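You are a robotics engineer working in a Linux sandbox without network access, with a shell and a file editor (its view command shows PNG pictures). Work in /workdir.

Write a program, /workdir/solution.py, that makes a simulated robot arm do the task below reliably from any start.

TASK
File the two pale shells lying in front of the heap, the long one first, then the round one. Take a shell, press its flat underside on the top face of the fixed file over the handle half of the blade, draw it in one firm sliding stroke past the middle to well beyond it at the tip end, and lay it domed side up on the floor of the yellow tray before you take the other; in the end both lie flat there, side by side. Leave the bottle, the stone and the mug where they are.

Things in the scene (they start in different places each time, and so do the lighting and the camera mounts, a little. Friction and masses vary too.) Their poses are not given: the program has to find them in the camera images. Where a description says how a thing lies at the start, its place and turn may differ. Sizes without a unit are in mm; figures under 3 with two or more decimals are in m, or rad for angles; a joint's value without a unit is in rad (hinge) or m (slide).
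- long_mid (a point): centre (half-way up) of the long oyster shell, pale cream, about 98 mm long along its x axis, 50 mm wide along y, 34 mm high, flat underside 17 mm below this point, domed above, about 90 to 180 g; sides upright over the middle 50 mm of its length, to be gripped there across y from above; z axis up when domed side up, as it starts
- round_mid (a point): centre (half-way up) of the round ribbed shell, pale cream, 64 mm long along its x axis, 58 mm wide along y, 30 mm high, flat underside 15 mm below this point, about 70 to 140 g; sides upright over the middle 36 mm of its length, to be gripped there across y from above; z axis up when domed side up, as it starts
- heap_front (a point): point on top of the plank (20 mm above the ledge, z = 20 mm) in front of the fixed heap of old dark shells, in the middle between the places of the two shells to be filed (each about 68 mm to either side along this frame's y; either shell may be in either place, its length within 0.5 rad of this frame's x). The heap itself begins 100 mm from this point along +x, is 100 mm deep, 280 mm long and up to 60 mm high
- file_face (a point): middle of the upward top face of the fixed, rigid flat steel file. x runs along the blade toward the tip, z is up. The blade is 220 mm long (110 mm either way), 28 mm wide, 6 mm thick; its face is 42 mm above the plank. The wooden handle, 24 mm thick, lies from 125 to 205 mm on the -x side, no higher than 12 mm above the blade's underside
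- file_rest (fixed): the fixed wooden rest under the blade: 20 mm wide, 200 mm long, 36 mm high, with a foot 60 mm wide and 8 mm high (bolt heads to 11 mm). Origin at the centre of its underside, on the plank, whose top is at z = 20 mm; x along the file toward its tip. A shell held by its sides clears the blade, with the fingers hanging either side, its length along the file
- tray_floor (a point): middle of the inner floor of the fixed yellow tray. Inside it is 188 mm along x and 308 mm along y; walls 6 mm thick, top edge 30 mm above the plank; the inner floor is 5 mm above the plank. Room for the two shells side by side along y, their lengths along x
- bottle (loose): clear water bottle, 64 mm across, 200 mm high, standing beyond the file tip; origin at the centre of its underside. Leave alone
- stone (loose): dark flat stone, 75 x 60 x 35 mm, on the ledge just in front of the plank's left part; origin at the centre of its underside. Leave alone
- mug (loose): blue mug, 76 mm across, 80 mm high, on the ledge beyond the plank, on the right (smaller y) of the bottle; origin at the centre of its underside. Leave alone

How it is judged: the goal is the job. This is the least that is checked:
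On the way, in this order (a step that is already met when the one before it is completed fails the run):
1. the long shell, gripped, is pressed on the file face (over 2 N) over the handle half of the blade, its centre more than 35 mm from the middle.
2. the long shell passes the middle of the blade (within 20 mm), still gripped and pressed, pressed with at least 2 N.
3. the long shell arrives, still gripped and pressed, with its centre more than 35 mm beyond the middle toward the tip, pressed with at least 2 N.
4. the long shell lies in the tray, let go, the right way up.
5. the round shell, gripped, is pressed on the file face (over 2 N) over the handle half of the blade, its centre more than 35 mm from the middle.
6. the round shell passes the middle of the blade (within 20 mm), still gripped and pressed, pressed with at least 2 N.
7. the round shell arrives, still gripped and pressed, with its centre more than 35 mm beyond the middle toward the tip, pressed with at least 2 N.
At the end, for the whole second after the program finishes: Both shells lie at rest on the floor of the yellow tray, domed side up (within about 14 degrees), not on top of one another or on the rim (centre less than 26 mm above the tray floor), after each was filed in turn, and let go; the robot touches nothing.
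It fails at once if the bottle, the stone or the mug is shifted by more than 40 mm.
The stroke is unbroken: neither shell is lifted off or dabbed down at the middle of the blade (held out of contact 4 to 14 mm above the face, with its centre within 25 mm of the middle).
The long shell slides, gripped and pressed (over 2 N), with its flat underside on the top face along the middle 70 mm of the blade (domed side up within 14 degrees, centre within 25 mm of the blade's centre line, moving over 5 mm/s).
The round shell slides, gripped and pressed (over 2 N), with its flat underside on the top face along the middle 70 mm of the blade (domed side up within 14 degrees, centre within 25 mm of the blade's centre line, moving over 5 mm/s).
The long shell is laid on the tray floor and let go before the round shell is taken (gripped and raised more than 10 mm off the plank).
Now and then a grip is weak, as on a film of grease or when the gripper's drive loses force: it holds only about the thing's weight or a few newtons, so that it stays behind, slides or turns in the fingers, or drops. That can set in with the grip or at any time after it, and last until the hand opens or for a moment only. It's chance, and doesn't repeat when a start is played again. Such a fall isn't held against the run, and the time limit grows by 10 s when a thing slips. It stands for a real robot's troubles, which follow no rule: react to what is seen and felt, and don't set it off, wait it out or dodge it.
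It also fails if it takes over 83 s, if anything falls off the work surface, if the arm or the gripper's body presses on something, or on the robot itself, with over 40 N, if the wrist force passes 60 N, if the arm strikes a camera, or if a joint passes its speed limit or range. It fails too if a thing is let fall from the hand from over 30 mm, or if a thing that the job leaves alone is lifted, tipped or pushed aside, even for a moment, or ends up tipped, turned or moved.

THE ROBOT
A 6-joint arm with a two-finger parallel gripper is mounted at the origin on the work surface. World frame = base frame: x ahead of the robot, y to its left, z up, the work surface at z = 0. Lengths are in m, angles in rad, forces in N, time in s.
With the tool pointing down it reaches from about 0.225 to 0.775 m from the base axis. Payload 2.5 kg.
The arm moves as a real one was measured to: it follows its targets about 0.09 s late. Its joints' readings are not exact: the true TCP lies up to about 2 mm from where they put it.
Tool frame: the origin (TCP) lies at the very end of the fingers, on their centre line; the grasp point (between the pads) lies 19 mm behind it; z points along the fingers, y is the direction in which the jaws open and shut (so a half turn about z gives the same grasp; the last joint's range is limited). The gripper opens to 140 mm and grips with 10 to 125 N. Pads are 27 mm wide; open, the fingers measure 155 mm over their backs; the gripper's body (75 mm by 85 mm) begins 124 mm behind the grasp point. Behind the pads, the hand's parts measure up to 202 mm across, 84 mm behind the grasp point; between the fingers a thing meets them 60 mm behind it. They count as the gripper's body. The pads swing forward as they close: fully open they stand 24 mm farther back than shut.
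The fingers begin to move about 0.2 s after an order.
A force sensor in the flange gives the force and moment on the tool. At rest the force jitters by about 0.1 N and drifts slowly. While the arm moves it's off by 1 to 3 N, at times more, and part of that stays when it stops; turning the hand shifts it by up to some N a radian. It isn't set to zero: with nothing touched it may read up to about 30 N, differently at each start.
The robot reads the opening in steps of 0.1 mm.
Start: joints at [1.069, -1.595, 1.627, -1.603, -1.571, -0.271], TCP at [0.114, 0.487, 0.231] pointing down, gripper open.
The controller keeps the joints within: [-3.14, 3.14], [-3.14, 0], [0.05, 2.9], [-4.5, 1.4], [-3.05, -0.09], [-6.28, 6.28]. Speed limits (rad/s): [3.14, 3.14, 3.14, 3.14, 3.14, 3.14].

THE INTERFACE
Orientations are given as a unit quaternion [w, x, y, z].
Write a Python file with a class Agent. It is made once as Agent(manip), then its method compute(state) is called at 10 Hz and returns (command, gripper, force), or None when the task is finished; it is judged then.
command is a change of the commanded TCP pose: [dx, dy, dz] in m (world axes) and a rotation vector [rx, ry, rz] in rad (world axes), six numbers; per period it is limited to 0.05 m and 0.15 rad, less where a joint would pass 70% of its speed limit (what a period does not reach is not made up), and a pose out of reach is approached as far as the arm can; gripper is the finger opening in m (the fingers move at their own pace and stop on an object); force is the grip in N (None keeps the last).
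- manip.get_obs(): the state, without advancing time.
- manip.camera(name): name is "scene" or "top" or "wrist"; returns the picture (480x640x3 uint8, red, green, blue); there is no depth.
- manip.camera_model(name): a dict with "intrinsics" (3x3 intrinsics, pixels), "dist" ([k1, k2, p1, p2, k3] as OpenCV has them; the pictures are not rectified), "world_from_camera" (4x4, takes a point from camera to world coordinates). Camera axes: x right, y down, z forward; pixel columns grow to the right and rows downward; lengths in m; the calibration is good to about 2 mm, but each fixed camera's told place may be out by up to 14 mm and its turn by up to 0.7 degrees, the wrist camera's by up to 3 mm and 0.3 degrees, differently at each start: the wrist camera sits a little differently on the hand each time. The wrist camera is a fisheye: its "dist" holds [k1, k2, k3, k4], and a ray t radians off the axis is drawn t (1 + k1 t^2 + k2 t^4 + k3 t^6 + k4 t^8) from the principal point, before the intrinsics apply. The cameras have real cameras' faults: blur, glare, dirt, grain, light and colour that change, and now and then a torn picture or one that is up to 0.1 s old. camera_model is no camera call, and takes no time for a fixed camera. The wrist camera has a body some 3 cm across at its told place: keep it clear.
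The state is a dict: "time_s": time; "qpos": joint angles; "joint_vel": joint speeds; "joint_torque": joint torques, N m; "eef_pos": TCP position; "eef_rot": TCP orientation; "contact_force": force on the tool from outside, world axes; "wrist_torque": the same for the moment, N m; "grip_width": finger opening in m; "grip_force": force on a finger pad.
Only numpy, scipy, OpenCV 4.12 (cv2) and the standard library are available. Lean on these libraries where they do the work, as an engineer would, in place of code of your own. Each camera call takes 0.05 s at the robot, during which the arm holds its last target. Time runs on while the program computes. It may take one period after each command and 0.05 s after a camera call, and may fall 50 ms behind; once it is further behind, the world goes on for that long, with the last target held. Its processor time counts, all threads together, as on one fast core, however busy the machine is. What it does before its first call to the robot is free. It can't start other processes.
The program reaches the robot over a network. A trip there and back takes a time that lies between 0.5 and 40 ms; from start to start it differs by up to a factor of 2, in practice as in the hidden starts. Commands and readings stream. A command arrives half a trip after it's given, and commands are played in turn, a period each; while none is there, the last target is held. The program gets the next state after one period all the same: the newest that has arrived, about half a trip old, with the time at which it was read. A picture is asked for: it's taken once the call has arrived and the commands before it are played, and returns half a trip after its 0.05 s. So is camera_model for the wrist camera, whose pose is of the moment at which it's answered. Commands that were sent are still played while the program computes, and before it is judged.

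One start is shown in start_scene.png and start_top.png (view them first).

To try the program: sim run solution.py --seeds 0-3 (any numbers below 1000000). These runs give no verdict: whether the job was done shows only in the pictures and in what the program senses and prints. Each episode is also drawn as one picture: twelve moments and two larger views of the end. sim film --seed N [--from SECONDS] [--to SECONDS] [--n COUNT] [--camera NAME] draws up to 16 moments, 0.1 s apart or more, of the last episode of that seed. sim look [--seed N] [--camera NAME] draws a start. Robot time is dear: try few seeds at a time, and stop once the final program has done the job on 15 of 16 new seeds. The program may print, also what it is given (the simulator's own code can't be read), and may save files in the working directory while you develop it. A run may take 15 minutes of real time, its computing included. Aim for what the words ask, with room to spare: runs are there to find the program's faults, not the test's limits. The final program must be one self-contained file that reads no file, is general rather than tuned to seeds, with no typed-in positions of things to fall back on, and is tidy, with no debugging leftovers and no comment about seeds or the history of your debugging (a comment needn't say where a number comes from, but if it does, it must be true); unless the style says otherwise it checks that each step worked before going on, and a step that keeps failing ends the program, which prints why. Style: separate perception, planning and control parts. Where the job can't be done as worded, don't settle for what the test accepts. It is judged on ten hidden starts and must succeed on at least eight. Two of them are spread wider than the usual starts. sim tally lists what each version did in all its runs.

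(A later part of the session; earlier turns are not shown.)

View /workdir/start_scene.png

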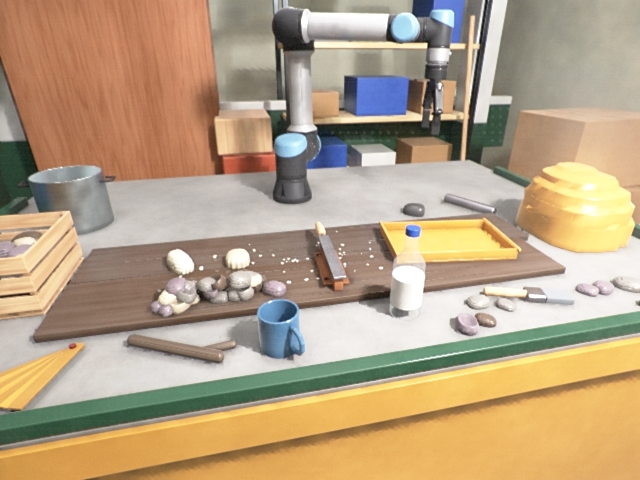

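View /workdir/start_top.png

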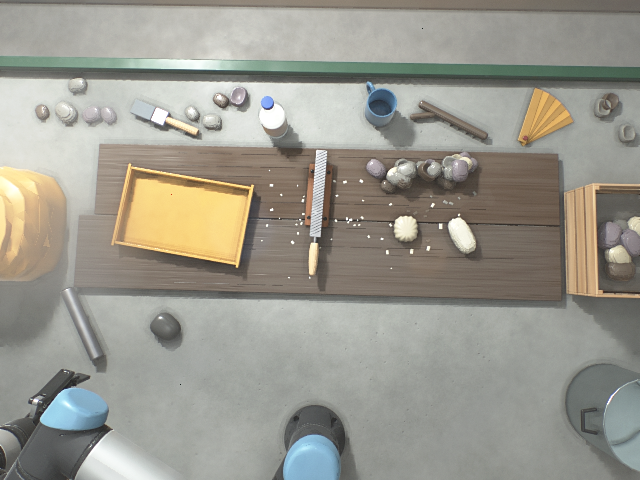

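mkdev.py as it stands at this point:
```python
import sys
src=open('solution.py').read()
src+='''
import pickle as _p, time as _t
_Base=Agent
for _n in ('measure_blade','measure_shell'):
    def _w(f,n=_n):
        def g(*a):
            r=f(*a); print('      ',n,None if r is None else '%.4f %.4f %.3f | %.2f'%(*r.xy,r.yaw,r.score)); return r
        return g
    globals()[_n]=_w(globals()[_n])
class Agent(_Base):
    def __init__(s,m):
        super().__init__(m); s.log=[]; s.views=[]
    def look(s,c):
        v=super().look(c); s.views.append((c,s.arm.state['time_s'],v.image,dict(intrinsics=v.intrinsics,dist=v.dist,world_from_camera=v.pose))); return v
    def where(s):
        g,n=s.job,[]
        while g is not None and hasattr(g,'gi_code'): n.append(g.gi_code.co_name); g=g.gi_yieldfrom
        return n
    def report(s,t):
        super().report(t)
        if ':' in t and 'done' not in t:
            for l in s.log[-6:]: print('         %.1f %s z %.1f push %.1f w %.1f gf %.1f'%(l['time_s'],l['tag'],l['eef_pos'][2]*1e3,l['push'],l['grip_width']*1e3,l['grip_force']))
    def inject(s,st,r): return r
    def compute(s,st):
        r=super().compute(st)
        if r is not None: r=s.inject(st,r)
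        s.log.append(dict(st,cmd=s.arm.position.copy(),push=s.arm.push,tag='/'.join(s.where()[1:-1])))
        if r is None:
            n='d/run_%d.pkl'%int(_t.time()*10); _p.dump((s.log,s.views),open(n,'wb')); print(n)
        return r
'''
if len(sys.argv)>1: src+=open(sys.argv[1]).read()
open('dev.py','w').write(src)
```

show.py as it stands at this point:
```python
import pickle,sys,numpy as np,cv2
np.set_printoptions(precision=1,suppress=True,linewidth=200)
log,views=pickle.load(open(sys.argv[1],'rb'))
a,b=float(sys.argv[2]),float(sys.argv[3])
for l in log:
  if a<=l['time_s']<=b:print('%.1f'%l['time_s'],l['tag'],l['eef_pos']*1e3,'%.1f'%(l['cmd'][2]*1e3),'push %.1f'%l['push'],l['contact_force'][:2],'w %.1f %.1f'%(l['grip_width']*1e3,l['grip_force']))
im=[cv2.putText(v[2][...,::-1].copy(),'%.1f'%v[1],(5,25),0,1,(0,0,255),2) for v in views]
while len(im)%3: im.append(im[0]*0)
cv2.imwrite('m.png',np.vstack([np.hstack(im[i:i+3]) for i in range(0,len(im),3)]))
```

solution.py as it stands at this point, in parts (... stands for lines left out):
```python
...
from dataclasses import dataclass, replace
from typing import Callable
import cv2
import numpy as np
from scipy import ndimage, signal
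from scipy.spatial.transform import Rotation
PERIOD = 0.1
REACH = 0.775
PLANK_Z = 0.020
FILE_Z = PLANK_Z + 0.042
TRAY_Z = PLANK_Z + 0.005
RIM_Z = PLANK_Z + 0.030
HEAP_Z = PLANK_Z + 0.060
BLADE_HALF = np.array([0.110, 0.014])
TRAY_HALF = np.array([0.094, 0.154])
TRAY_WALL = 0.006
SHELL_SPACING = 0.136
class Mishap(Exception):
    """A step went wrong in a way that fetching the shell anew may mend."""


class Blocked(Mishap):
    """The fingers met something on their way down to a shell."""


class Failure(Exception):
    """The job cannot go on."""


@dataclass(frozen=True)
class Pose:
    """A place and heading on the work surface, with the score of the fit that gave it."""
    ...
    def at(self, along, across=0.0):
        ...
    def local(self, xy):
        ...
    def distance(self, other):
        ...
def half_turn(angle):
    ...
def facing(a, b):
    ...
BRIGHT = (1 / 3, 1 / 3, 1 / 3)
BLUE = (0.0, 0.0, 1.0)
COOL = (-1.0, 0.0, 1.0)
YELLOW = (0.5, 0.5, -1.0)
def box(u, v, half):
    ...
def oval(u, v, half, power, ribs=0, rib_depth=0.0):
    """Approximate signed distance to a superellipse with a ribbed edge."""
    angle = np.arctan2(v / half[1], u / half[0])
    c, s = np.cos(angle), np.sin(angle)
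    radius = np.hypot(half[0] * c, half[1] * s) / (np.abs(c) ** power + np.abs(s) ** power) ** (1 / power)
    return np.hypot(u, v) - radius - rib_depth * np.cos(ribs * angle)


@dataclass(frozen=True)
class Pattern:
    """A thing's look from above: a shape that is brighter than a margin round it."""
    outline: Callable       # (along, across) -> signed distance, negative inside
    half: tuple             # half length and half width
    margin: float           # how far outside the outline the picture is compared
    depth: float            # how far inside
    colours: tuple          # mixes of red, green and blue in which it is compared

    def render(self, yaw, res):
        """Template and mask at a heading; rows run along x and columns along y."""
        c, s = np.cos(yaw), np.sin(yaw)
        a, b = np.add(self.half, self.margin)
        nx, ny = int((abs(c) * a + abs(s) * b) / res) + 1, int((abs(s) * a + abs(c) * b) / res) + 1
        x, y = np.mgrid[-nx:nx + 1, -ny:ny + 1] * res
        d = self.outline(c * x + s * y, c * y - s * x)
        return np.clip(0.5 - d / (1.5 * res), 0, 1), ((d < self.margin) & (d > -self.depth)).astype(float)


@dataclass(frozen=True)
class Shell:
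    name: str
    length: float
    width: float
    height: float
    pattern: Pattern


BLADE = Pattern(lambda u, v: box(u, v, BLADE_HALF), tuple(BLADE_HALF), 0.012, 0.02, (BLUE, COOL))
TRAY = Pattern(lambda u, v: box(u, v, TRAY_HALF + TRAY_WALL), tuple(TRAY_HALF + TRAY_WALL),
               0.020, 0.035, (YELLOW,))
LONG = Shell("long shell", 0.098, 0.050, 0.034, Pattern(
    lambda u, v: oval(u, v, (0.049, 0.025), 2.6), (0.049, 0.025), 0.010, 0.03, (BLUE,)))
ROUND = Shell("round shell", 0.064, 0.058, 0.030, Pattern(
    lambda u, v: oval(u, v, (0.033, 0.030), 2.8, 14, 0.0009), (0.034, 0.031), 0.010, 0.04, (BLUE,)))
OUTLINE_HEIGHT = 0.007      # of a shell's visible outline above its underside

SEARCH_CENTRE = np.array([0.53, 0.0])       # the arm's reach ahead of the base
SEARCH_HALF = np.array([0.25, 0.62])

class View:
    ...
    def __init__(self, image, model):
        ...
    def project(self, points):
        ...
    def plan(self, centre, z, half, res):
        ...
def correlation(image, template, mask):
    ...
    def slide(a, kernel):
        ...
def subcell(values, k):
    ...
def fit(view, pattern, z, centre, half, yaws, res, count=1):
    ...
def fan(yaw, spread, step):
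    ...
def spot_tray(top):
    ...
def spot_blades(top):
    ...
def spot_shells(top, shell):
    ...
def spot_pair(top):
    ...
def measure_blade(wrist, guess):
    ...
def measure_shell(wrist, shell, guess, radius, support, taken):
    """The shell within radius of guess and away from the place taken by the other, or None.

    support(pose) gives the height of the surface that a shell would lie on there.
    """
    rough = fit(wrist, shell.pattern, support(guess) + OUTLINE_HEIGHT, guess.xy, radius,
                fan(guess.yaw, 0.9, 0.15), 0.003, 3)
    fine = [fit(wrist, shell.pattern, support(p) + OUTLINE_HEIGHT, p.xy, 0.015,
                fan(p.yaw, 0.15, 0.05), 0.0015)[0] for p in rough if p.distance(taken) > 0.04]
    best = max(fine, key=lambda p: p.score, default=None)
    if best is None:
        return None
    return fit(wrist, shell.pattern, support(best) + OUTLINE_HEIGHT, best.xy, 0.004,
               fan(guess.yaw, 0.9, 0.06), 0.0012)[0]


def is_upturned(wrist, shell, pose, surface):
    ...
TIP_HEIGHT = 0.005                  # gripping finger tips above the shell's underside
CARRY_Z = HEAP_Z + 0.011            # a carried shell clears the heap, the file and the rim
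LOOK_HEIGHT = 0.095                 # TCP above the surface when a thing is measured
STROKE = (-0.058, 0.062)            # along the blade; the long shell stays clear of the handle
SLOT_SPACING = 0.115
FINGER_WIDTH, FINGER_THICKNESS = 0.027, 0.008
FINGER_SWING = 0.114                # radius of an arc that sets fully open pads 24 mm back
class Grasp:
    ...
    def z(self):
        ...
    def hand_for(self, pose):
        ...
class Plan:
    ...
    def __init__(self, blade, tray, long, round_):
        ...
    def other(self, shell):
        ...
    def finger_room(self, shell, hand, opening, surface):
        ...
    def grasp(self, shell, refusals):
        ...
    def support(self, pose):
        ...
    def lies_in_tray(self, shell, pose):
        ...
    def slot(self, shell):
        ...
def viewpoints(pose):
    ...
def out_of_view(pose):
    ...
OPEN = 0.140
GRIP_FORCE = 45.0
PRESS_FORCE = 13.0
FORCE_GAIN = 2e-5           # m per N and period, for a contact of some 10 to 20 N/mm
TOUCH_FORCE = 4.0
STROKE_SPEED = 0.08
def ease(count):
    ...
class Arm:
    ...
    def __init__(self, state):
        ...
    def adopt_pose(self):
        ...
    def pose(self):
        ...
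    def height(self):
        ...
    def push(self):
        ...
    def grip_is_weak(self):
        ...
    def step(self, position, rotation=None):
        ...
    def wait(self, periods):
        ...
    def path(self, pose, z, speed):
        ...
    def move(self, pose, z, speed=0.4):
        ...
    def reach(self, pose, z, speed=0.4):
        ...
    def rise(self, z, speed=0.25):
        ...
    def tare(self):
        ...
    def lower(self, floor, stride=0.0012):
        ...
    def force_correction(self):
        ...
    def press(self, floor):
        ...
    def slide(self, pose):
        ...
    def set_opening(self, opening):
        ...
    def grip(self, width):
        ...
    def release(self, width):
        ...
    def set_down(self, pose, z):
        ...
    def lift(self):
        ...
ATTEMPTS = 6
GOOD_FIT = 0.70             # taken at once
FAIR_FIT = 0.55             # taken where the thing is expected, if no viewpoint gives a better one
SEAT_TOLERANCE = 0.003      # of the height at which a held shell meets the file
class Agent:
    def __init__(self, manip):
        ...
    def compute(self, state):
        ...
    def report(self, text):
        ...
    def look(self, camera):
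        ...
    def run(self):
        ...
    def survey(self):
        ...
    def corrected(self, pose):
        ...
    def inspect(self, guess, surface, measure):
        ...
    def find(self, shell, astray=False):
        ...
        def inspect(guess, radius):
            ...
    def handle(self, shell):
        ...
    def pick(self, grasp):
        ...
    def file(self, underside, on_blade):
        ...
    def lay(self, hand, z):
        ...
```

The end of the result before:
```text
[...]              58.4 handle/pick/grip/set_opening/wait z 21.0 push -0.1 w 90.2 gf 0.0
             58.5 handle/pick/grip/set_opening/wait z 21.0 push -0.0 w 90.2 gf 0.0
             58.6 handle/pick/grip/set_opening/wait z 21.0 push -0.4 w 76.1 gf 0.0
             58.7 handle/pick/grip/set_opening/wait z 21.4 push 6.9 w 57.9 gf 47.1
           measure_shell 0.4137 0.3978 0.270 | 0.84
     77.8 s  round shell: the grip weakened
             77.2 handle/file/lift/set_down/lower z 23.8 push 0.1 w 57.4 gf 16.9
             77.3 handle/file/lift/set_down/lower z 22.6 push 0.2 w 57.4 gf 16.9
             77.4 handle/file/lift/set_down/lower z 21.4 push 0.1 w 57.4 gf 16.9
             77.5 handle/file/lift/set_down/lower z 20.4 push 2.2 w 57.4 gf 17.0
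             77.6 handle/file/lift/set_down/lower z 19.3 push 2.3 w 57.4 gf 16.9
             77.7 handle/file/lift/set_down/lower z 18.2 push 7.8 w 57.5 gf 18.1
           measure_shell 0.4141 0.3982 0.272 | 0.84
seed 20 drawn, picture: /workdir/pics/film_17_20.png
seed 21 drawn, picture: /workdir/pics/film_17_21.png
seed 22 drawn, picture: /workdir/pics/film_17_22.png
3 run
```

```bash
cd /workdir; python3 - <<'E'
s=open('solution.py').read()
def rep(a,b):
    global s
    assert s.count(a)==1,a
    s=s.replace(a,b)
rep('''    height: float
    pattern: Pattern
''','''    height: float
    spread: float           # how far from the expected heading it is sought
    pattern: Pattern
''')
rep('0.098, 0.050, 0.034, Pattern(','0.098, 0.050, 0.034, 1.5, Pattern(')
rep('0.064, 0.058, 0.030, Pattern(','0.064, 0.058, 0.030, 0.9, Pattern(')
rep('fan(guess.yaw, 0.9, 0.15)','fan(guess.yaw, shell.spread, 0.15)')
rep('fan(guess.yaw, 0.9, 0.06)','fan(guess.yaw, shell.spread, 0.06)')
open('solution.py','w').write(s)
E
python3 mkdev.py; sim run dev.py --seeds 21; python3 show.py $(ls -t d/run_* | head -1) 0 0; sed -n '/- planning/,$p' solution.py
```

View /workdir/m.png

```text
seed 21: ran (58.0 s, 1.16 s of it while the program computed)
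  peaks (forces smoothed over 0.04 s; joint_speed as a share of its limit): {'wrist_N': 15.51, 'joint_speed': 0.42}
  printed:
           measure_blade 0.4620 0.0267 -0.248 | 0.71
           measure_shell 0.4310 0.3191 -0.687 | 0.82
     14.8 s  long shell: it gave way when pressed on the file
             14.2 handle/file/lower z 63.5 push 2.9 w 49.7 gf 11.9
             14.3 handle/file/lower z 62.9 push 2.7 w 49.7 gf 11.9
             14.4 handle/file/lower z 62.3 push 2.7 w 49.7 gf 11.9
             14.5 handle/file/lower/wait z 61.8 push 2.3 w 49.7 gf 11.9
             14.6 handle/file/press z 61.6 push 2.4 w 49.7 gf 11.9
             14.7 handle/file/press z 61.5 push 2.2 w 49.7 gf 11.9
           measure_shell 0.4059 0.0426 -0.223 | 0.71
     24.8 s  long shell filed
           measure_shell 0.5390 -0.3125 0.068 | 0.83
     32.6 s  long shell lies in the tray
           measure_shell 0.4834 0.4405 -0.482 | 0.77
     49.3 s  round shell filed
           measure_shell 0.5310 -0.1966 0.072 | 0.81
     56.5 s  round shell lies in the tray
     56.5 s  done: both shells are filed and lie in the tray
    d/run_17992202865.pkl
seed 21 drawn, picture: /workdir/pics/film_18_21.png
1 run
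0.0 survey/inspect/reach/move [114.4 486.8 231.2] 230.8 push -0.9 [-6.6  5.7] w 140.0 0.0
# --------------------------------------------------------------------------- planning

TIP_HEIGHT = 0.005                  # gripping finger tips above the shell's underside
CARRY_Z = HEAP_Z + 0.011            # a carried shell clears the heap, the file and the rim
LOOK_HEIGHT = 0.095                 # TCP above the surface when a thing is measured
STROKE = (-0.058, 0.062)            # along the blade; the long shell stays clear of the handle
SLOT_SPACING = 0.115
FINGER_WIDTH, FINGER_THICKNESS = 0.027, 0.008
FINGER_SWING = 0.114                # radius of an arc that sets fully open pads 24 mm back


@dataclass(frozen=True)
class Grasp:
    hand: Pose
    turn: float             # of the hand against the shell: none, or a quarter for the ends
    width: float            # of the shell between the pads
    opening: float
    surface: float          # height of what the shell lies on
    clear_z: float          # above this the fingers can meet nothing

    @property
    def z(self):
        """TCP height for the grip; the wider the fingers stand, the farther behind it they end."""
        setback = FINGER_SWING - np.sqrt(FINGER_SWING ** 2 - (self.width / 2) ** 2)
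        return self.surface + TIP_HEIGHT - setback

    def hand_for(self, pose):
        """The hand pose that brings the held shell to pose."""
        return replace(pose, yaw=pose.yaw + self.turn)


class Plan:
    """Where the fixed things and the shells are, and the poses that follow from that."""

    def __init__(self, blade, tray, long, round_):
        self.blade, self.tray = blade, tray
        self.shells = {LONG: long, ROUND: round_}
        heap = Pose((long.xy + round_.xy) / 2, facing(long, round_)).at(0.15)
        x, y = TRAY_HALF + TRAY_WALL / 2
        self.obstacles = [      # pose, half length and width, height of the top
            (blade, BLADE_HALF, FILE_Z),
            (blade, (0.100, 0.030), PLANK_Z + 0.011),
            (blade.at(-0.160), (0.050, 0.012), FILE_Z + 0.006),
            (heap, (0.050, 0.140), HEAP_Z),
            *[(tray.at(side * x, 0), (TRAY_WALL / 2, y), RIM_Z) for side in (-1, 1)],
            *[(tray.at(0, side * y), (x, TRAY_WALL / 2), RIM_Z) for side in (-1, 1)]]

    def other(self, shell):
        """The pose of the shell that is not this one."""
        return self.shells[ROUND if shell is LONG else LONG]

    def finger_room(self, shell, hand, opening, surface):
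        """The gap from the lowered fingers to each obstacle, with that obstacle's height."""
        other = ROUND if shell is LONG else LONG
        neighbour = (self.shells[other], (other.length / 2, other.width / 2), TRAY_Z + other.height)
        points = [hand.at(along, side * (opening / 2 + out)).xy for side in (-1, 1)
                  for along in np.linspace(-0.5, 0.5, 5) * FINGER_WIDTH for out in (0, FINGER_THICKNESS)]
        return [(min(box(*pose.local(p), half) for p in points), top)
                for pose, half, top in self.obstacles + [neighbour] if top > surface + TIP_HEIGHT]

    def grasp(self, shell, refusals):
        """The first grasp with room for the fingers: by the sides, or failing that by the ends.

        Each refusal, a descent of the fingers that was blocked, moves on to the next one.
        """
        pose = self.shells[shell]
        surface = self.support(pose)
        kinds = [(0.0, shell.width, 0.028), (0.0, shell.width, 0.016)]
        if surface != FILE_Z:
            kinds.append((-np.copysign(np.pi / 2, pose.yaw), 0.94 * shell.length, 0.030))
        options = []
        for turn, width, play in kinds:
            hand = replace(pose, yaw=pose.yaw + turn)
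            room = self.finger_room(shell, hand, width + play, surface)
            clear_z = max([surface + shell.height] + [top for gap, top in room if gap < 0.025]) + 0.003
            options.append((min(gap for gap, _ in room), Grasp(hand, turn, width, width + play, surface, clear_z)))
        options.sort(key=lambda option: -min(option[0], 0.005))
        return options[refusals % len(options)][1]

    def support(self, pose):
        """Height of the surface under a shell at this pose."""
        if np.all(np.abs(self.blade.local(pose.xy)) < BLADE_HALF + 0.004):
            return FILE_Z
        if np.all(np.abs(self.tray.local(pose.xy)) < TRAY_HALF):
            return TRAY_Z
        return PLANK_Z

    def lies_in_tray(self, shell, pose):
        """Whether the shell is clear of the walls and of the other shell."""
        turn = pose.yaw - self.tray.yaw
        c, s = abs(np.cos(turn)), abs(np.sin(turn))
        extent = np.hypot([c * shell.length, s * shell.length], [s * shell.width, c * shell.width]) / 2
        inside = np.all(np.abs(self.tray.local(pose.xy)) + extent < TRAY_HALF - 0.004)
        return inside and pose.distance(self.other(shell)) > 0.07

    def slot(self, shell):
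        """The long shell goes to the tray's far half, the round one beside it."""
        along, across = 0.0, -np.copysign(SLOT_SPACING / 2, self.tray.local(self.blade.xy)[1])
        if shell is ROUND:
            along, taken = self.tray.local(self.other(shell).xy)
            along = np.clip(along, -0.03, 0.03)
            across = np.clip(taken - np.copysign(SLOT_SPACING, taken), -0.095, 0.095)
        slot = self.tray.at(along, across)
        radius = np.linalg.norm(slot.xy)
        excess = np.clip(radius - (REACH - 0.03), 0, 0.035)
        return replace(slot, xy=slot.xy * (1 - excess / radius))


def viewpoints(pose):
    """Hand poses for looking at a thing; the later ones shift glare and the hand's shadow."""
    return [pose, replace(pose.at(-0.03), yaw=pose.yaw + 0.5), replace(pose.at(-0.03), yaw=pose.yaw - 0.5)]


def out_of_view(pose):
    """A hand pose near the base, from which the arm hides little from the top camera."""
    return Pose(pose.xy * 0.30 / np.linalg.norm(pose.xy), pose.yaw)


# ---------------------------------------------------------------------------- control

OPEN = 0.140
GRIP_FORCE = 45.0
PRESS_FORCE = 13.0
FORCE_GAIN = 2e-5           # m per N and period, for a contact of some 10 to 20 N/mm
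TOUCH_FORCE = 4.0
STROKE_SPEED = 0.08


def ease(count):
    """Shares of a move after each of count periods, starting and ending at rest."""
    t = np.arange(1, count + 1) / count
    return t * t * (3 - 2 * t)


class Arm:
    """Primitives for a hand that points down. Each yields one command per period."""

    def __init__(self, state):
        self.state = state
        self.opening = OPEN
        self.closed = self.holding = False
        self.force_zero = 0.0
        self.last_felt = self.pose      # where the hand was when it last felt what it held
        self.adopt_pose()

    def adopt_pose(self):
        """Take the measured pose as the commanded one."""
        self.position = np.array(self.state["eef_pos"], float)
        self.rotation = Rotation.from_quat(self.state["eef_rot"], scalar_first=True)

    @property
    def pose(self):
        """The measured place and heading of the hand."""
        ahead = Rotation.from_quat(self.state["eef_rot"], scalar_first=True).apply([1, 0, 0])
        return Pose(np.array(self.state["eef_pos"][:2]), float(np.arctan2(ahead[1], ahead[0])))

    @property
    def height(self):
        return self.state["eef_pos"][2]

    @property
    def push(self):
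        """The upward force on the tool since the last tare."""
        return self.state["contact_force"][2] - self.force_zero

    @property
    def grip_is_weak(self):
        return self.state["grip_force"] < 0.4 * GRIP_FORCE

    def step(self, position, rotation=None):
        rotation = self.rotation if rotation is None else rotation
        command = np.r_[position - self.position, (rotation * self.rotation.inv()).as_rotvec()]
        self.position, self.rotation = np.array(position), rotation
        yield command, self.opening, GRIP_FORCE
        if not self.holding or self.state["grip_force"] > 0.5:
            self.last_felt = self.pose
        if self.holding and self.state["grip_width"] < self.opening + 0.003:
            self.holding = False
            raise Mishap("it slipped out of the fingers")

    def wait(self, periods):
        for _ in range(periods):
            yield from self.step(self.position)

    def path(self, pose, z, speed):
        """Eased waypoints from the commanded pose to the given one, at the given top speed."""
        start, shift, rotation = self.position, np.r_[pose.xy, z] - self.position, self.rotation
        turn = (Rotation.from_euler("xz", [np.pi, pose.yaw]) * rotation.inv()).as_rotvec()
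        seconds = max(np.linalg.norm(shift) / speed, np.linalg.norm(turn) / 1.4, 0.2) * 1.5
        return [(start + share * shift, Rotation.from_rotvec(share * turn) * rotation)
                for share in ease(int(np.ceil(seconds / PERIOD)))]

    def move(self, pose, z, speed=0.4):
        for waypoint in self.path(pose, z, speed):
            yield from self.step(*waypoint)

    def reach(self, pose, z, speed=0.4):
        """Move, come to rest, and make up for any part of the way that was cut short."""
        for _ in range(2):
            yield from self.move(pose, z, speed)
            yield from self.wait(2)
            if np.linalg.norm(self.state["eef_pos"] - self.position) < 0.003:
                return
            yield from self.wait(2)
            self.adopt_pose()

    def rise(self, z, speed=0.25):
        if z > self.position[2] + 0.001:
            yield from self.move(replace(self.pose, xy=self.position[:2]), z, speed)

    def tare(self):
        readings = []
        for _ in range(2):
            yield from self.wait(1)
            readings.append(self.state["contact_force"][2])
        self.force_zero = np.mean(readings)

    def lower(self, floor, stride=0.0012):
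        """Go down by stride a period to floor; stop and return True on touching something."""
        while self.position[2] > floor + 1e-6:
            yield from self.step(self.position - [0, 0, min(stride, self.position[2] - floor)])
            if self.push > TOUCH_FORCE:
                yield from self.step(np.r_[self.position[:2], self.height - 0.0002])
                return True
        yield from self.wait(1)
        return self.push > TOUCH_FORCE

    def force_correction(self):
        return float(np.clip(FORCE_GAIN * (self.push - PRESS_FORCE), -0.0004, 0.0004))

    def press(self, floor):
        """Build up the pressing force without going below floor."""
        steady = 0
        for _ in range(25):
            steady = steady + 1 if abs(self.push - PRESS_FORCE) < 3.5 else 0
            if steady == 2:
                return
            if self.height < floor:
                break
            yield from self.step(self.position + [0, 0, self.force_correction()])
        raise Mishap("it gave way when pressed on the file")

    def slide(self, pose):
        """Draw the pressed shell to pose, holding the pressing force."""
        level, slack = self.height, 0
        waypoints = self.path(pose, self.position[2], STROKE_SPEED)
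        for position, rotation in waypoints + waypoints[-1:] * 2:
            z = self.position[2] + self.force_correction()
            yield from self.step(np.r_[position[:2], z], rotation)
            slack = slack + 1 if self.push < 0.55 * PRESS_FORCE else 0
            if slack == 2 or self.push < 0.3 * PRESS_FORCE or abs(self.height - level) > 0.003:
                raise Mishap("it slipped during the stroke")

    def set_opening(self, opening):
        """Order an opening and wait until the fingers have stopped."""
        self.holding, self.opening = False, opening
        yield from self.wait(3)
        for _ in range(15):
            before = self.state["grip_width"]
            yield from self.wait(1)
            if abs(self.state["grip_width"] - before) < 0.0005:
                return

    def grip(self, width):
        self.closed = True
        yield from self.set_opening(width - 0.025)
        found = self.state["grip_width"]
        if abs(found - width) > 0.008:
            raise Mishap(f"the fingers closed to {found * 1000:.0f} mm, not to its width")
        if self.grip_is_weak:
            raise Mishap("the grip is weak")
        self.holding = True

    def release(self, width):
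        """If the fingers are closed, open them a little beyond the given width."""
        if self.closed:
            self.closed = False
            yield from self.set_opening(min(OPEN, max(width, self.state["grip_width"]) + 0.018))

    def set_down(self, pose, z):
        """Lower the held shell until it touches, which is expected with the TCP at z.

        The fast part ends high enough that the fingers would not strike a fallen shell.
        """
        yield from self.reach(pose, min(z + LONG.height + 0.003, CARRY_Z), 0.15)
        yield from self.tare()
        yield from self.lower(z - 0.004)

    def lift(self):
        """Raise the held thing to carrying height; put it back if the grip has weakened."""
        pose, z = self.pose, self.height
        yield from self.rise(CARRY_Z, 0.2)
        if self.grip_is_weak:
            yield from self.set_down(pose, z)
            raise Mishap("the grip weakened")


# ------------------------------------------------------------------------------- task

ATTEMPTS = 6
GOOD_FIT = 0.70             # taken at once
FAIR_FIT = 0.55             # taken where the thing is expected, if no viewpoint gives a better one
SEAT_TOLERANCE = 0.003      # of the height at which a held shell meets the file


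class Agent:
    def __init__(self, manip):
        cv2.setNumThreads(1)
        self.manip = manip
        self.arm = None
        self.plan = None
        self.top_error = None
        self.job = self.run()

    def compute(self, state):
        if self.arm is None:
            self.arm = Arm(state)
        self.arm.state = state
        return next(self.job, None)

    def report(self, text):
        print(f"{self.arm.state['time_s']:5.1f} s  {text}")

    def look(self, camera):
        return View(self.manip.camera(camera), self.manip.camera_model(camera))

    def run(self):
        try:
            yield from self.survey()
            for shell in (LONG, ROUND):
                yield from self.handle(shell)
            self.report("done: both shells are filed and lie in the tray")
        except Failure as reason:
            self.report(f"stopped: {reason}")

    def survey(self):
        """Find everything from above, then measure the blade, which shows the top camera's error."""
        for _ in range(ATTEMPTS):
            top = self.look("top")
            tray, blades, pair = spot_tray(top), spot_blades(top), spot_pair(top)
            if pair and min(p.score for p in (tray, blades[0], *pair)) > 0.45:
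                break
            yield from self.arm.wait(3)
        else:
            raise Failure("the top camera does not show the tray, the file and both shells")
        for guess in blades:
            blade = yield from self.inspect(guess, FILE_Z, measure_blade)
            if blade:
                break
        else:
            raise Failure("the wrist camera does not show the file")
        self.top_error = guess.xy - blade.xy if blade.distance(guess) < 0.042 else np.zeros(2)
        self.plan = Plan(blade, self.corrected(tray), *map(self.corrected, pair))

    def corrected(self, pose):
        return replace(pose, xy=pose.xy - self.top_error)

    def inspect(self, guess, surface, measure):
        """Measure a thing with the wrist camera, from several sides if need be; None if unseen."""
        best, aim, queue = None, guess, viewpoints(guess)
        for _ in range(4):
            yield from self.arm.reach(queue.pop(0), surface + LOOK_HEIGHT)
            pose = measure(self.look("wrist"), aim)
            if pose and pose.score > FAIR_FIT:
                if aim is guess and pose.distance(aim) > 0.03:
                    best, aim, queue = replace(pose, score=FAIR_FIT), pose, viewpoints(pose)
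                elif pose.score > GOOD_FIT:
                    return pose
                elif best is None or pose.score > best.score:
                    best = pose
            if not queue:
                break
        return best

    def find(self, shell, astray=False):
        """Locate the shell near its last known place, or else anywhere.

        A shell that went astray is sought farther off and must be seen more clearly there.
        """
        plan = self.plan

        def inspect(guess, radius):
            return self.inspect(guess, plan.support(guess), lambda view, aim: measure_shell(
                view, shell, aim, radius, plan.support, plan.other(shell)))

        self.arm.opening = OPEN
        pose = yield from inspect(plan.shells[shell], 0.09 if astray else 0.035)
        if pose is None or (astray and pose.score < GOOD_FIT):
            yield from self.arm.reach(out_of_view(self.arm.pose), FILE_Z + LOOK_HEIGHT)
            guesses = map(self.corrected, spot_shells(self.look("top"), shell))
            for guess in [g for g in guesses if g.distance(plan.other(shell)) > 0.04
                          and np.linalg.norm(g.xy) < REACH][:2]:
                pose = yield from inspect(replace(guess, yaw=half_turn(guess.yaw)), 0.035)
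                if pose:
                    break
            else:
                raise Failure(f"the {shell.name} is nowhere to be seen")
        plan.shells[shell] = replace(pose, yaw=half_turn(pose.yaw))
        return plan.shells[shell]

    def handle(self, shell):
        """File one shell and lay it in the tray, fetching it anew after each mishap."""
        arm, plan = self.arm, self.plan
        filed, slipped, refusals = False, False, 0
        home = yield from self.find(shell)
        grasp = plan.grasp(shell, refusals)
        for _ in range(ATTEMPTS):
            astray = False
            try:
                underside = yield from self.pick(grasp)
                refusals = 0
                if grasp.turn and not filed:
                    self.report(f"{shell.name}: moving it by its ends to where its sides are free")
                    yield from self.lay(grasp.hand_for(home), plan.support(home) + underside)
                else:
                    if not filed:
                        underside = yield from self.file(underside, grasp.surface == FILE_Z)
                        filed = True
                        self.report(f"{shell.name} filed")
                    yield from self.lay(grasp.hand_for(plan.slot(shell)), TRAY_Z + underside)
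            except Blocked as mishap:
                self.report(f"{shell.name}: {mishap}")
                refusals += 1
            except Mishap as mishap:
                self.report(f"{shell.name}: {mishap}")
                astray = slipped = True
            plan.shells[shell] = replace(arm.last_felt, yaw=arm.last_felt.yaw - grasp.turn)
            yield from arm.release(grasp.width)
            yield from arm.rise(max(plan.support(arm.pose), plan.support(plan.shells[shell])) + LOOK_HEIGHT)
            pose = yield from self.find(shell, astray)
            grasp = plan.grasp(shell, refusals)
            if slipped and not grasp.turn and is_upturned(self.look("wrist"), shell, pose, grasp.surface):
                raise Failure(f"the {shell.name} fell on its dome, and I have no way to turn it back")
            if filed and plan.lies_in_tray(shell, pose):
                self.report(f"{shell.name} lies in the tray")
                return
        raise Failure(f"the {shell.name} could not be filed and laid down in {ATTEMPTS} attempts")

    def pick(self, grasp):
        """Grip a shell where it lies; returns how far its underside is below the TCP."""
        arm = self.arm
        arm.opening = grasp.opening
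        if grasp.turn:
            yield from arm.move(grasp.hand, arm.position[2])
        yield from arm.reach(grasp.hand, grasp.clear_z, 0.2)
        yield from arm.tare()
        if (yield from arm.lower(grasp.z)):
            if arm.height > grasp.z + 0.009:
                raise Blocked("the fingers met something on the way down")
            yield from arm.rise(arm.height + 0.004)
        yield from arm.grip(grasp.width)
        return arm.height - grasp.surface

    def file(self, underside, on_blade):
        """Press the held shell on the handle half and draw it to the tip half.

        A shell that already lies on the blade is slid back to the start, never lifted there.
        Returns how far the underside is below the TCP.
        """
        arm = self.arm
        start, end = (self.plan.blade.at(along) for along in STROKE)
        contact = FILE_Z + underside
        if not on_blade:
            yield from arm.lift()
            yield from arm.reach(start, CARRY_Z, 0.3)
            yield from arm.tare()
            if not (yield from arm.lower(contact + 0.002)):
                yield from arm.lower(contact - SEAT_TOLERANCE, 0.0006)
        yield from arm.press(contact - SEAT_TOLERANCE)
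        if abs(arm.height - contact) > SEAT_TOLERANCE:
            raise Mishap("it has shifted in the fingers")
        if on_blade:
            yield from arm.slide(start)
        yield from arm.slide(end)
        return arm.height - FILE_Z

    def lay(self, hand, z):
        """Carry the held shell to a hand pose and set it down there."""
        yield from self.arm.lift()
        yield from self.arm.move(hand, CARRY_Z, 0.3)
        yield from self.arm.set_down(hand, z)
```

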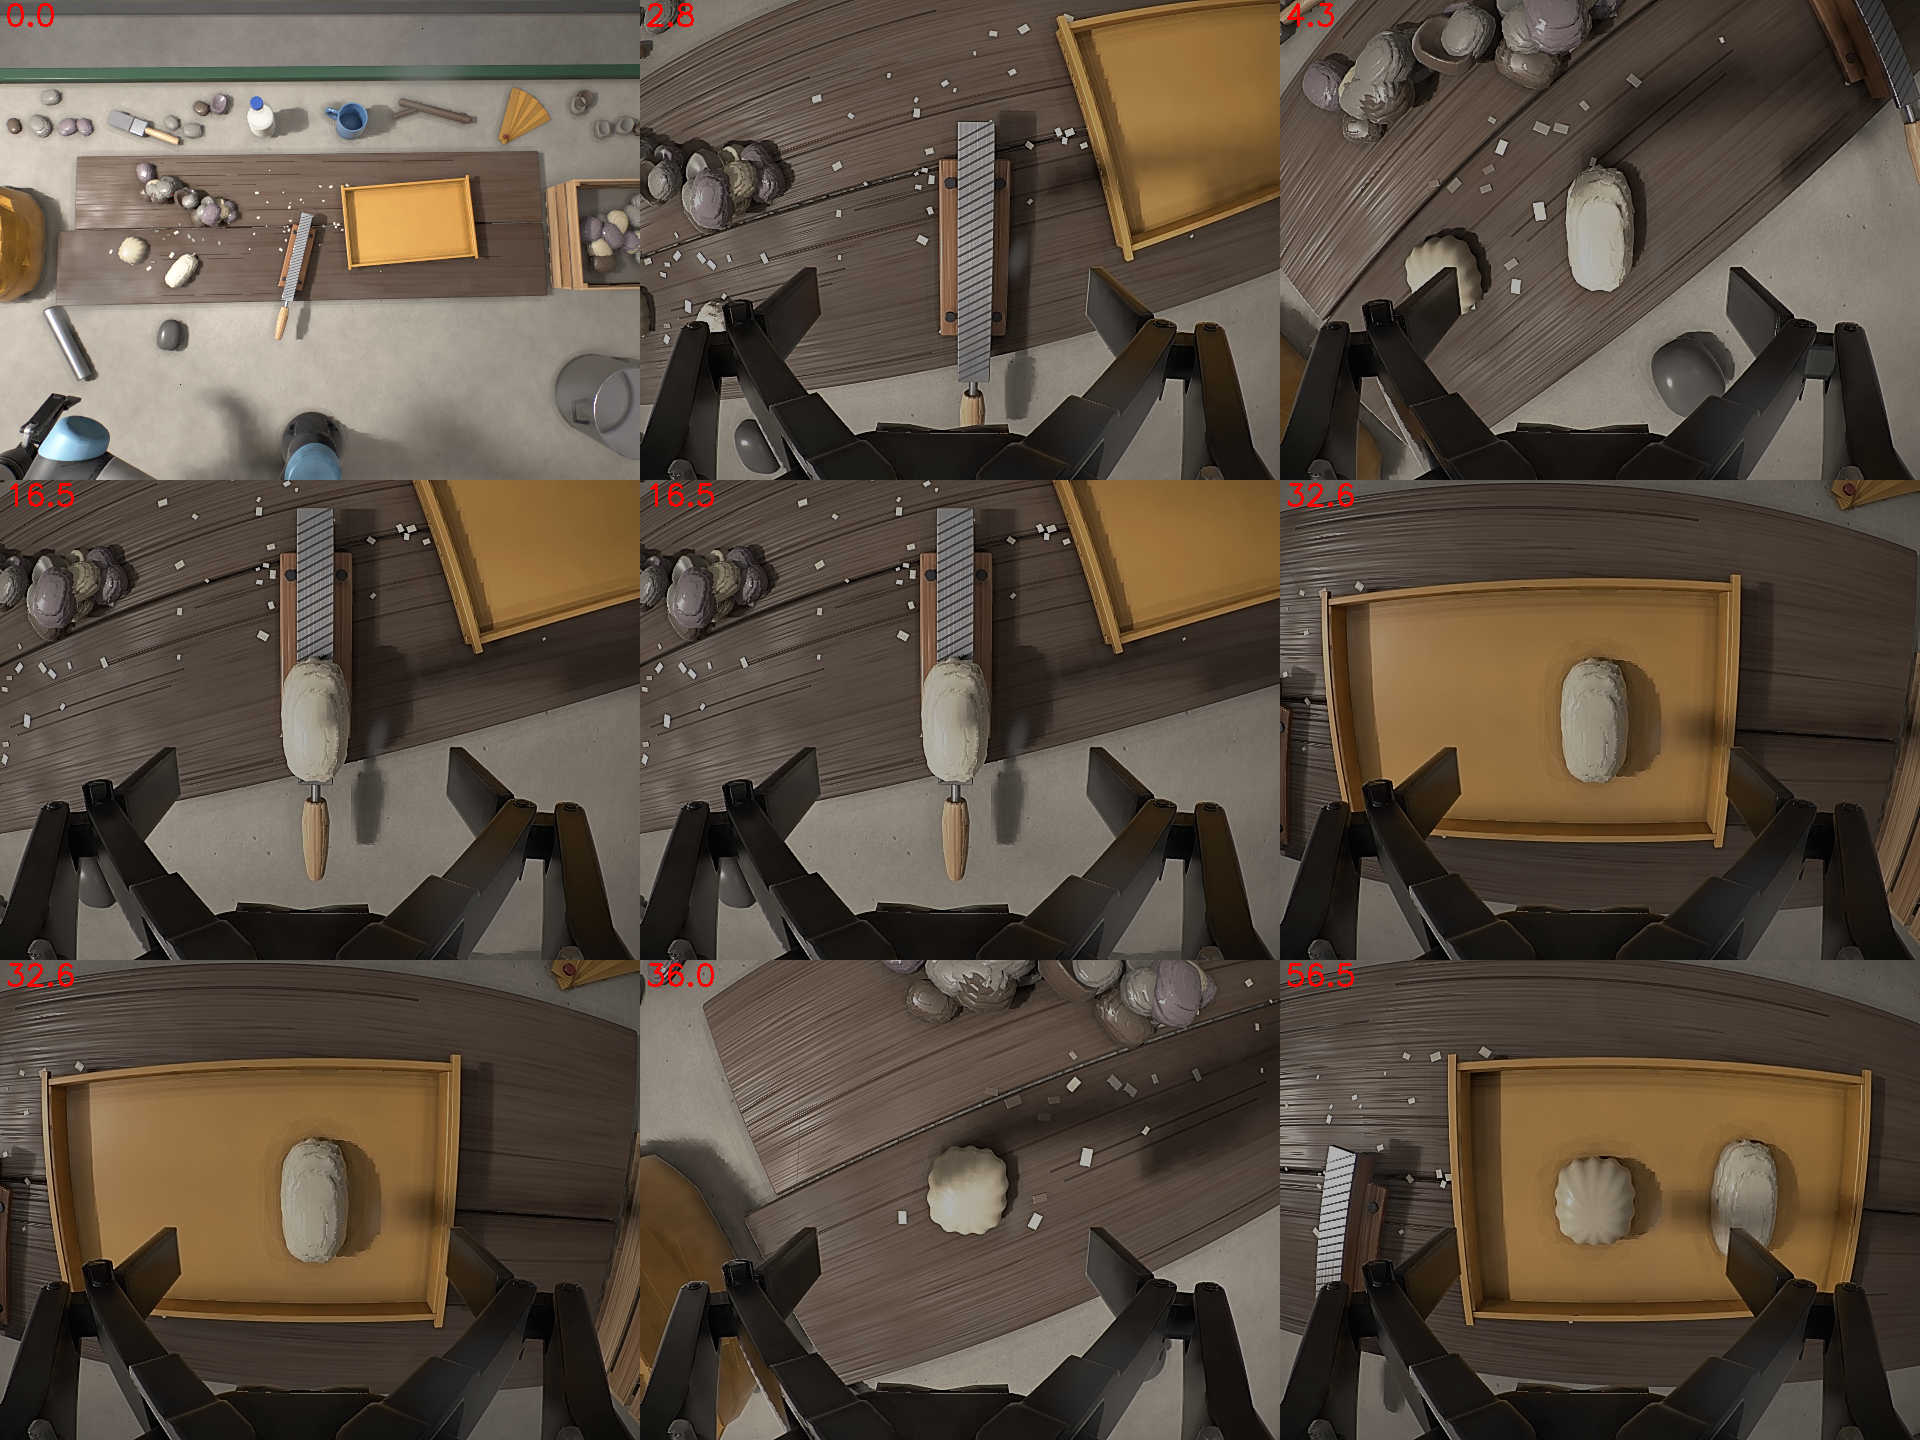

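```bash
cd /workdir; python3 - <<'E'
s=open('solution.py').read()
def rep(a,b):
    global s
    assert s.count(a)==1,a
    s=s.replace(a,b)
def between(a,b,new):
    global s
    i=s.index(a); j=s.index(b,i) if b else len(s)
    s=s[:i]+new+s[j:]
rep('''class Failure(Exception):''','''class Lost(Mishap):
    """The shell is not between the fingers, and may be anywhere."""


class Failure(Exception):''')
rep('Mishap("it slipped out','Lost("it slipped out')
rep('Mishap(f"the fingers closed','Lost(f"the fingers closed')
rep('''GOOD_FIT = 0.70             # taken at once
''','''ROUGH_FIT = 0.45            # enough for a guess that the wrist camera will check
GOOD_FIT = 0.68             # taken at once
''')
rep('*pair)) > 0.45','*pair)) > ROUGH_FIT')
rep('''SEAT_TOLERANCE = 0.003  ''','''MAX_TOP_ERROR = 0.042       # that the top camera's told pose can cause
SEAT_TOLERANCE = 0.003  ''')
rep('< 0.042 else','< MAX_TOP_ERROR else')
rep('''        self.top_error = None
''','''        self.top_error = None
        self.filed = set()
''')
rep('''        """Draw the pressed shell to pose, holding the pressing force."""
        level, slack = self.height, 0
''','''        """Draw the pressed shell to pose, holding the pressing force; returns the least felt."""
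        level, slack, least = self.height, 0, self.push
''')
rep('''            slack = slack + 1 if self.push < 0.55 * PRESS_FORCE else 0
            if slack == 2 or self.push < 0.3 * PRESS_FORCE or abs(self.height - level) > 0.003:
                raise Mishap("it slipped during the stroke")
''','''            slack = slack + 1 if self.push < 0.55 * PRESS_FORCE else 0
            least = min(least, self.push)
            if slack == 2 or least < 0.35 * PRESS_FORCE or abs(self.height - level) > 0.003:
                raise Mishap("it slipped during the stroke")
        return least
''')
between('    def handle(self','    def pick(self','''    def handle(self, shell):
        """File one shell and lay it in the tray, fetching it anew after each mishap."""
        arm, plan = self.arm, self.plan
        has_fallen, refusals = False, 0
        home = yield from self.find(shell)
        grasp = plan.grasp(shell, refusals)
        for _ in range(ATTEMPTS):
            mishap = None
            try:
                yield from self.attempt(shell, grasp, home)
            except Mishap as error:
                self.report(f"{shell.name}: {error}")
                mishap = error
            refusals = refusals + 1 if isinstance(mishap, Blocked) else 0
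            has_fallen |= isinstance(mishap, Lost)

            plan.shells[shell] = replace(arm.last_felt, yaw=arm.last_felt.yaw - grasp.turn)
            yield from arm.release(grasp.width)
            yield from arm.rise(max(plan.support(arm.pose), plan.support(plan.shells[shell])) + LOOK_HEIGHT)
            pose = yield from self.find(shell, astray=isinstance(mishap, Lost))
            grasp = plan.grasp(shell, refusals)

            laid = shell in self.filed and plan.lies_in_tray(shell, pose)
            lies_free = laid or not grasp.turn
            if has_fallen and lies_free and is_upturned(self.look("wrist"), shell, pose, grasp.surface):
                raise Failure(f"the {shell.name} fell on its dome and cannot be turned back")
            if laid:
                self.report(f"{shell.name} lies in the tray")
                return
        raise Failure(f"the {shell.name} could not be filed and laid down in {ATTEMPTS} attempts")

    def attempt(self, shell, grasp, home):
        """Take the shell and do what is left to do with it, up to setting it down."""
        underside = yield from self.pick(grasp)
        if shell not in self.filed:
            if grasp.turn:
                self.report(f"{shell.name}: moving it by its ends to where its sides are free")
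                yield from self.lay(grasp.hand_for(home), self.plan.support(home) + underside)
                return
            yield from self.file(shell, underside, grasp.surface == FILE_Z)
            underside = self.arm.height - FILE_Z
        yield from self.lay(grasp.hand_for(self.plan.slot(shell)), TRAY_Z + underside)

''')
rep('def file(self, underside, on_blade)','def file(self, shell, underside, on_blade)')
rep('''        Returns how far the underside is below the TCP.
''','')
rep('''        yield from arm.slide(end)
        return arm.height - FILE_Z
''','''        least = yield from arm.slide(end)
        self.filed.add(shell)
        self.report(f"{shell.name} filed, pressed with {least:.0f} N or more")
''')
rep('''            options.append((min(gap for gap, _ in room), Grasp(hand, turn, width, width + play, surface, clear_z)))
        options.sort(key=lambda option: -min(option[0], 0.005))
''','''            tightness = max(0.0, FINGER_ROOM - min(gap for gap, _ in room))
            options.append((tightness, Grasp(hand, turn, width, width + play, surface, clear_z)))
        options.sort(key=lambda option: option[0])
''')
rep('''FINGER_SWING = 0.114 ''','''FINGER_ROOM = 0.005                 # wanted between a finger and an obstacle
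FINGER_SWING = 0.114 ''')
rep('''        kinds = [(0.0, shell.width, 0.028), (0.0, shell.width, 0.016)]
''','''        kinds = [(0.0, shell.width, 0.028), (0.0, shell.width, 0.016)]      # turn, width, play
''')
rep('''        if surface != FILE_Z:
            kinds''','''        if surface != FILE_Z:       # the ends taper, so the pads close a little under the length
            kinds''')
open('solution.py','w').write(s)
E
python3 -m pyflakes solution.py 2>/dev/null; python3 -c "import solution"; sim run solution.py --seeds 1000-1003
```

```text
seed 1000: ran (50.23 s, 1.18 s of it while the program computed)
  peaks (forces smoothed over 0.04 s; joint_speed as a share of its limit): {'wrist_N': 13.95, 'joint_speed': 0.39}
  printed:
     16.6 s  long shell filed, pressed with 12 N or more
     24.9 s  long shell lies in the tray
     40.9 s  round shell filed, pressed with 11 N or more
     48.7 s  round shell lies in the tray
     48.7 s  done: both shells are filed and lie in the tray
seed 1001: ran (63.87 s, 1.92 s of it while the program computed)
  peaks (forces smoothed over 0.04 s; joint_speed as a share of its limit): {'wrist_N': 13.71, 'joint_speed': 0.37}
  printed:
     10.6 s  long shell: it slipped out of the fingers
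     17.4 s  long shell: it slipped out of the fingers
     32.2 s  long shell filed, pressed with 11 N or more
     40.1 s  long shell lies in the tray
     55.1 s  round shell filed, pressed with 11 N or more
     62.4 s  round shell lies in the tray
     62.4 s  done: both shells are filed and lie in the tray
seed 1002: ran (53.84 s, 2.05 s of it while the program computed)
  peaks (forces smoothed over 0.04 s; joint_speed as a share of its limit): {'wrist_N': 13.1, 'joint_speed': 0.4}
  printed:
     19.7 s  long shell filed, pressed with 11 N or more
     27.7 s  long shell lies in the tray
     44.9 s  round shell filed, pressed with 11 N or more
     52.3 s  round shell lies in the tray
     52.3 s  done: both shells are filed and lie in the tray
seed 1003: ran (53.02 s, 1.92 s of it while the program computed)
  peaks (forces smoothed over 0.04 s; joint_speed as a share of its limit): {'wrist_N': 13.21, 'joint_speed': 0.39}
  printed:
     18.1 s  long shell filed, pressed with 11 N or more
     26.8 s  long shell lies in the tray
     43.4 s  round shell filed, pressed with 11 N or more
     51.5 s  round shell lies in the tray
     51.5 s  done: both shells are filed and lie in the tray
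seed 1000 drawn, picture: /workdir/pics/film_22_1000.png
seed 1001 drawn, picture: /workdir/pics/film_22_1001.png
seed 1002 drawn, picture: /workdir/pics/film_22_1002.png
seed 1003 drawn, picture: /workdir/pics/film_22_1003.png
4 run
```

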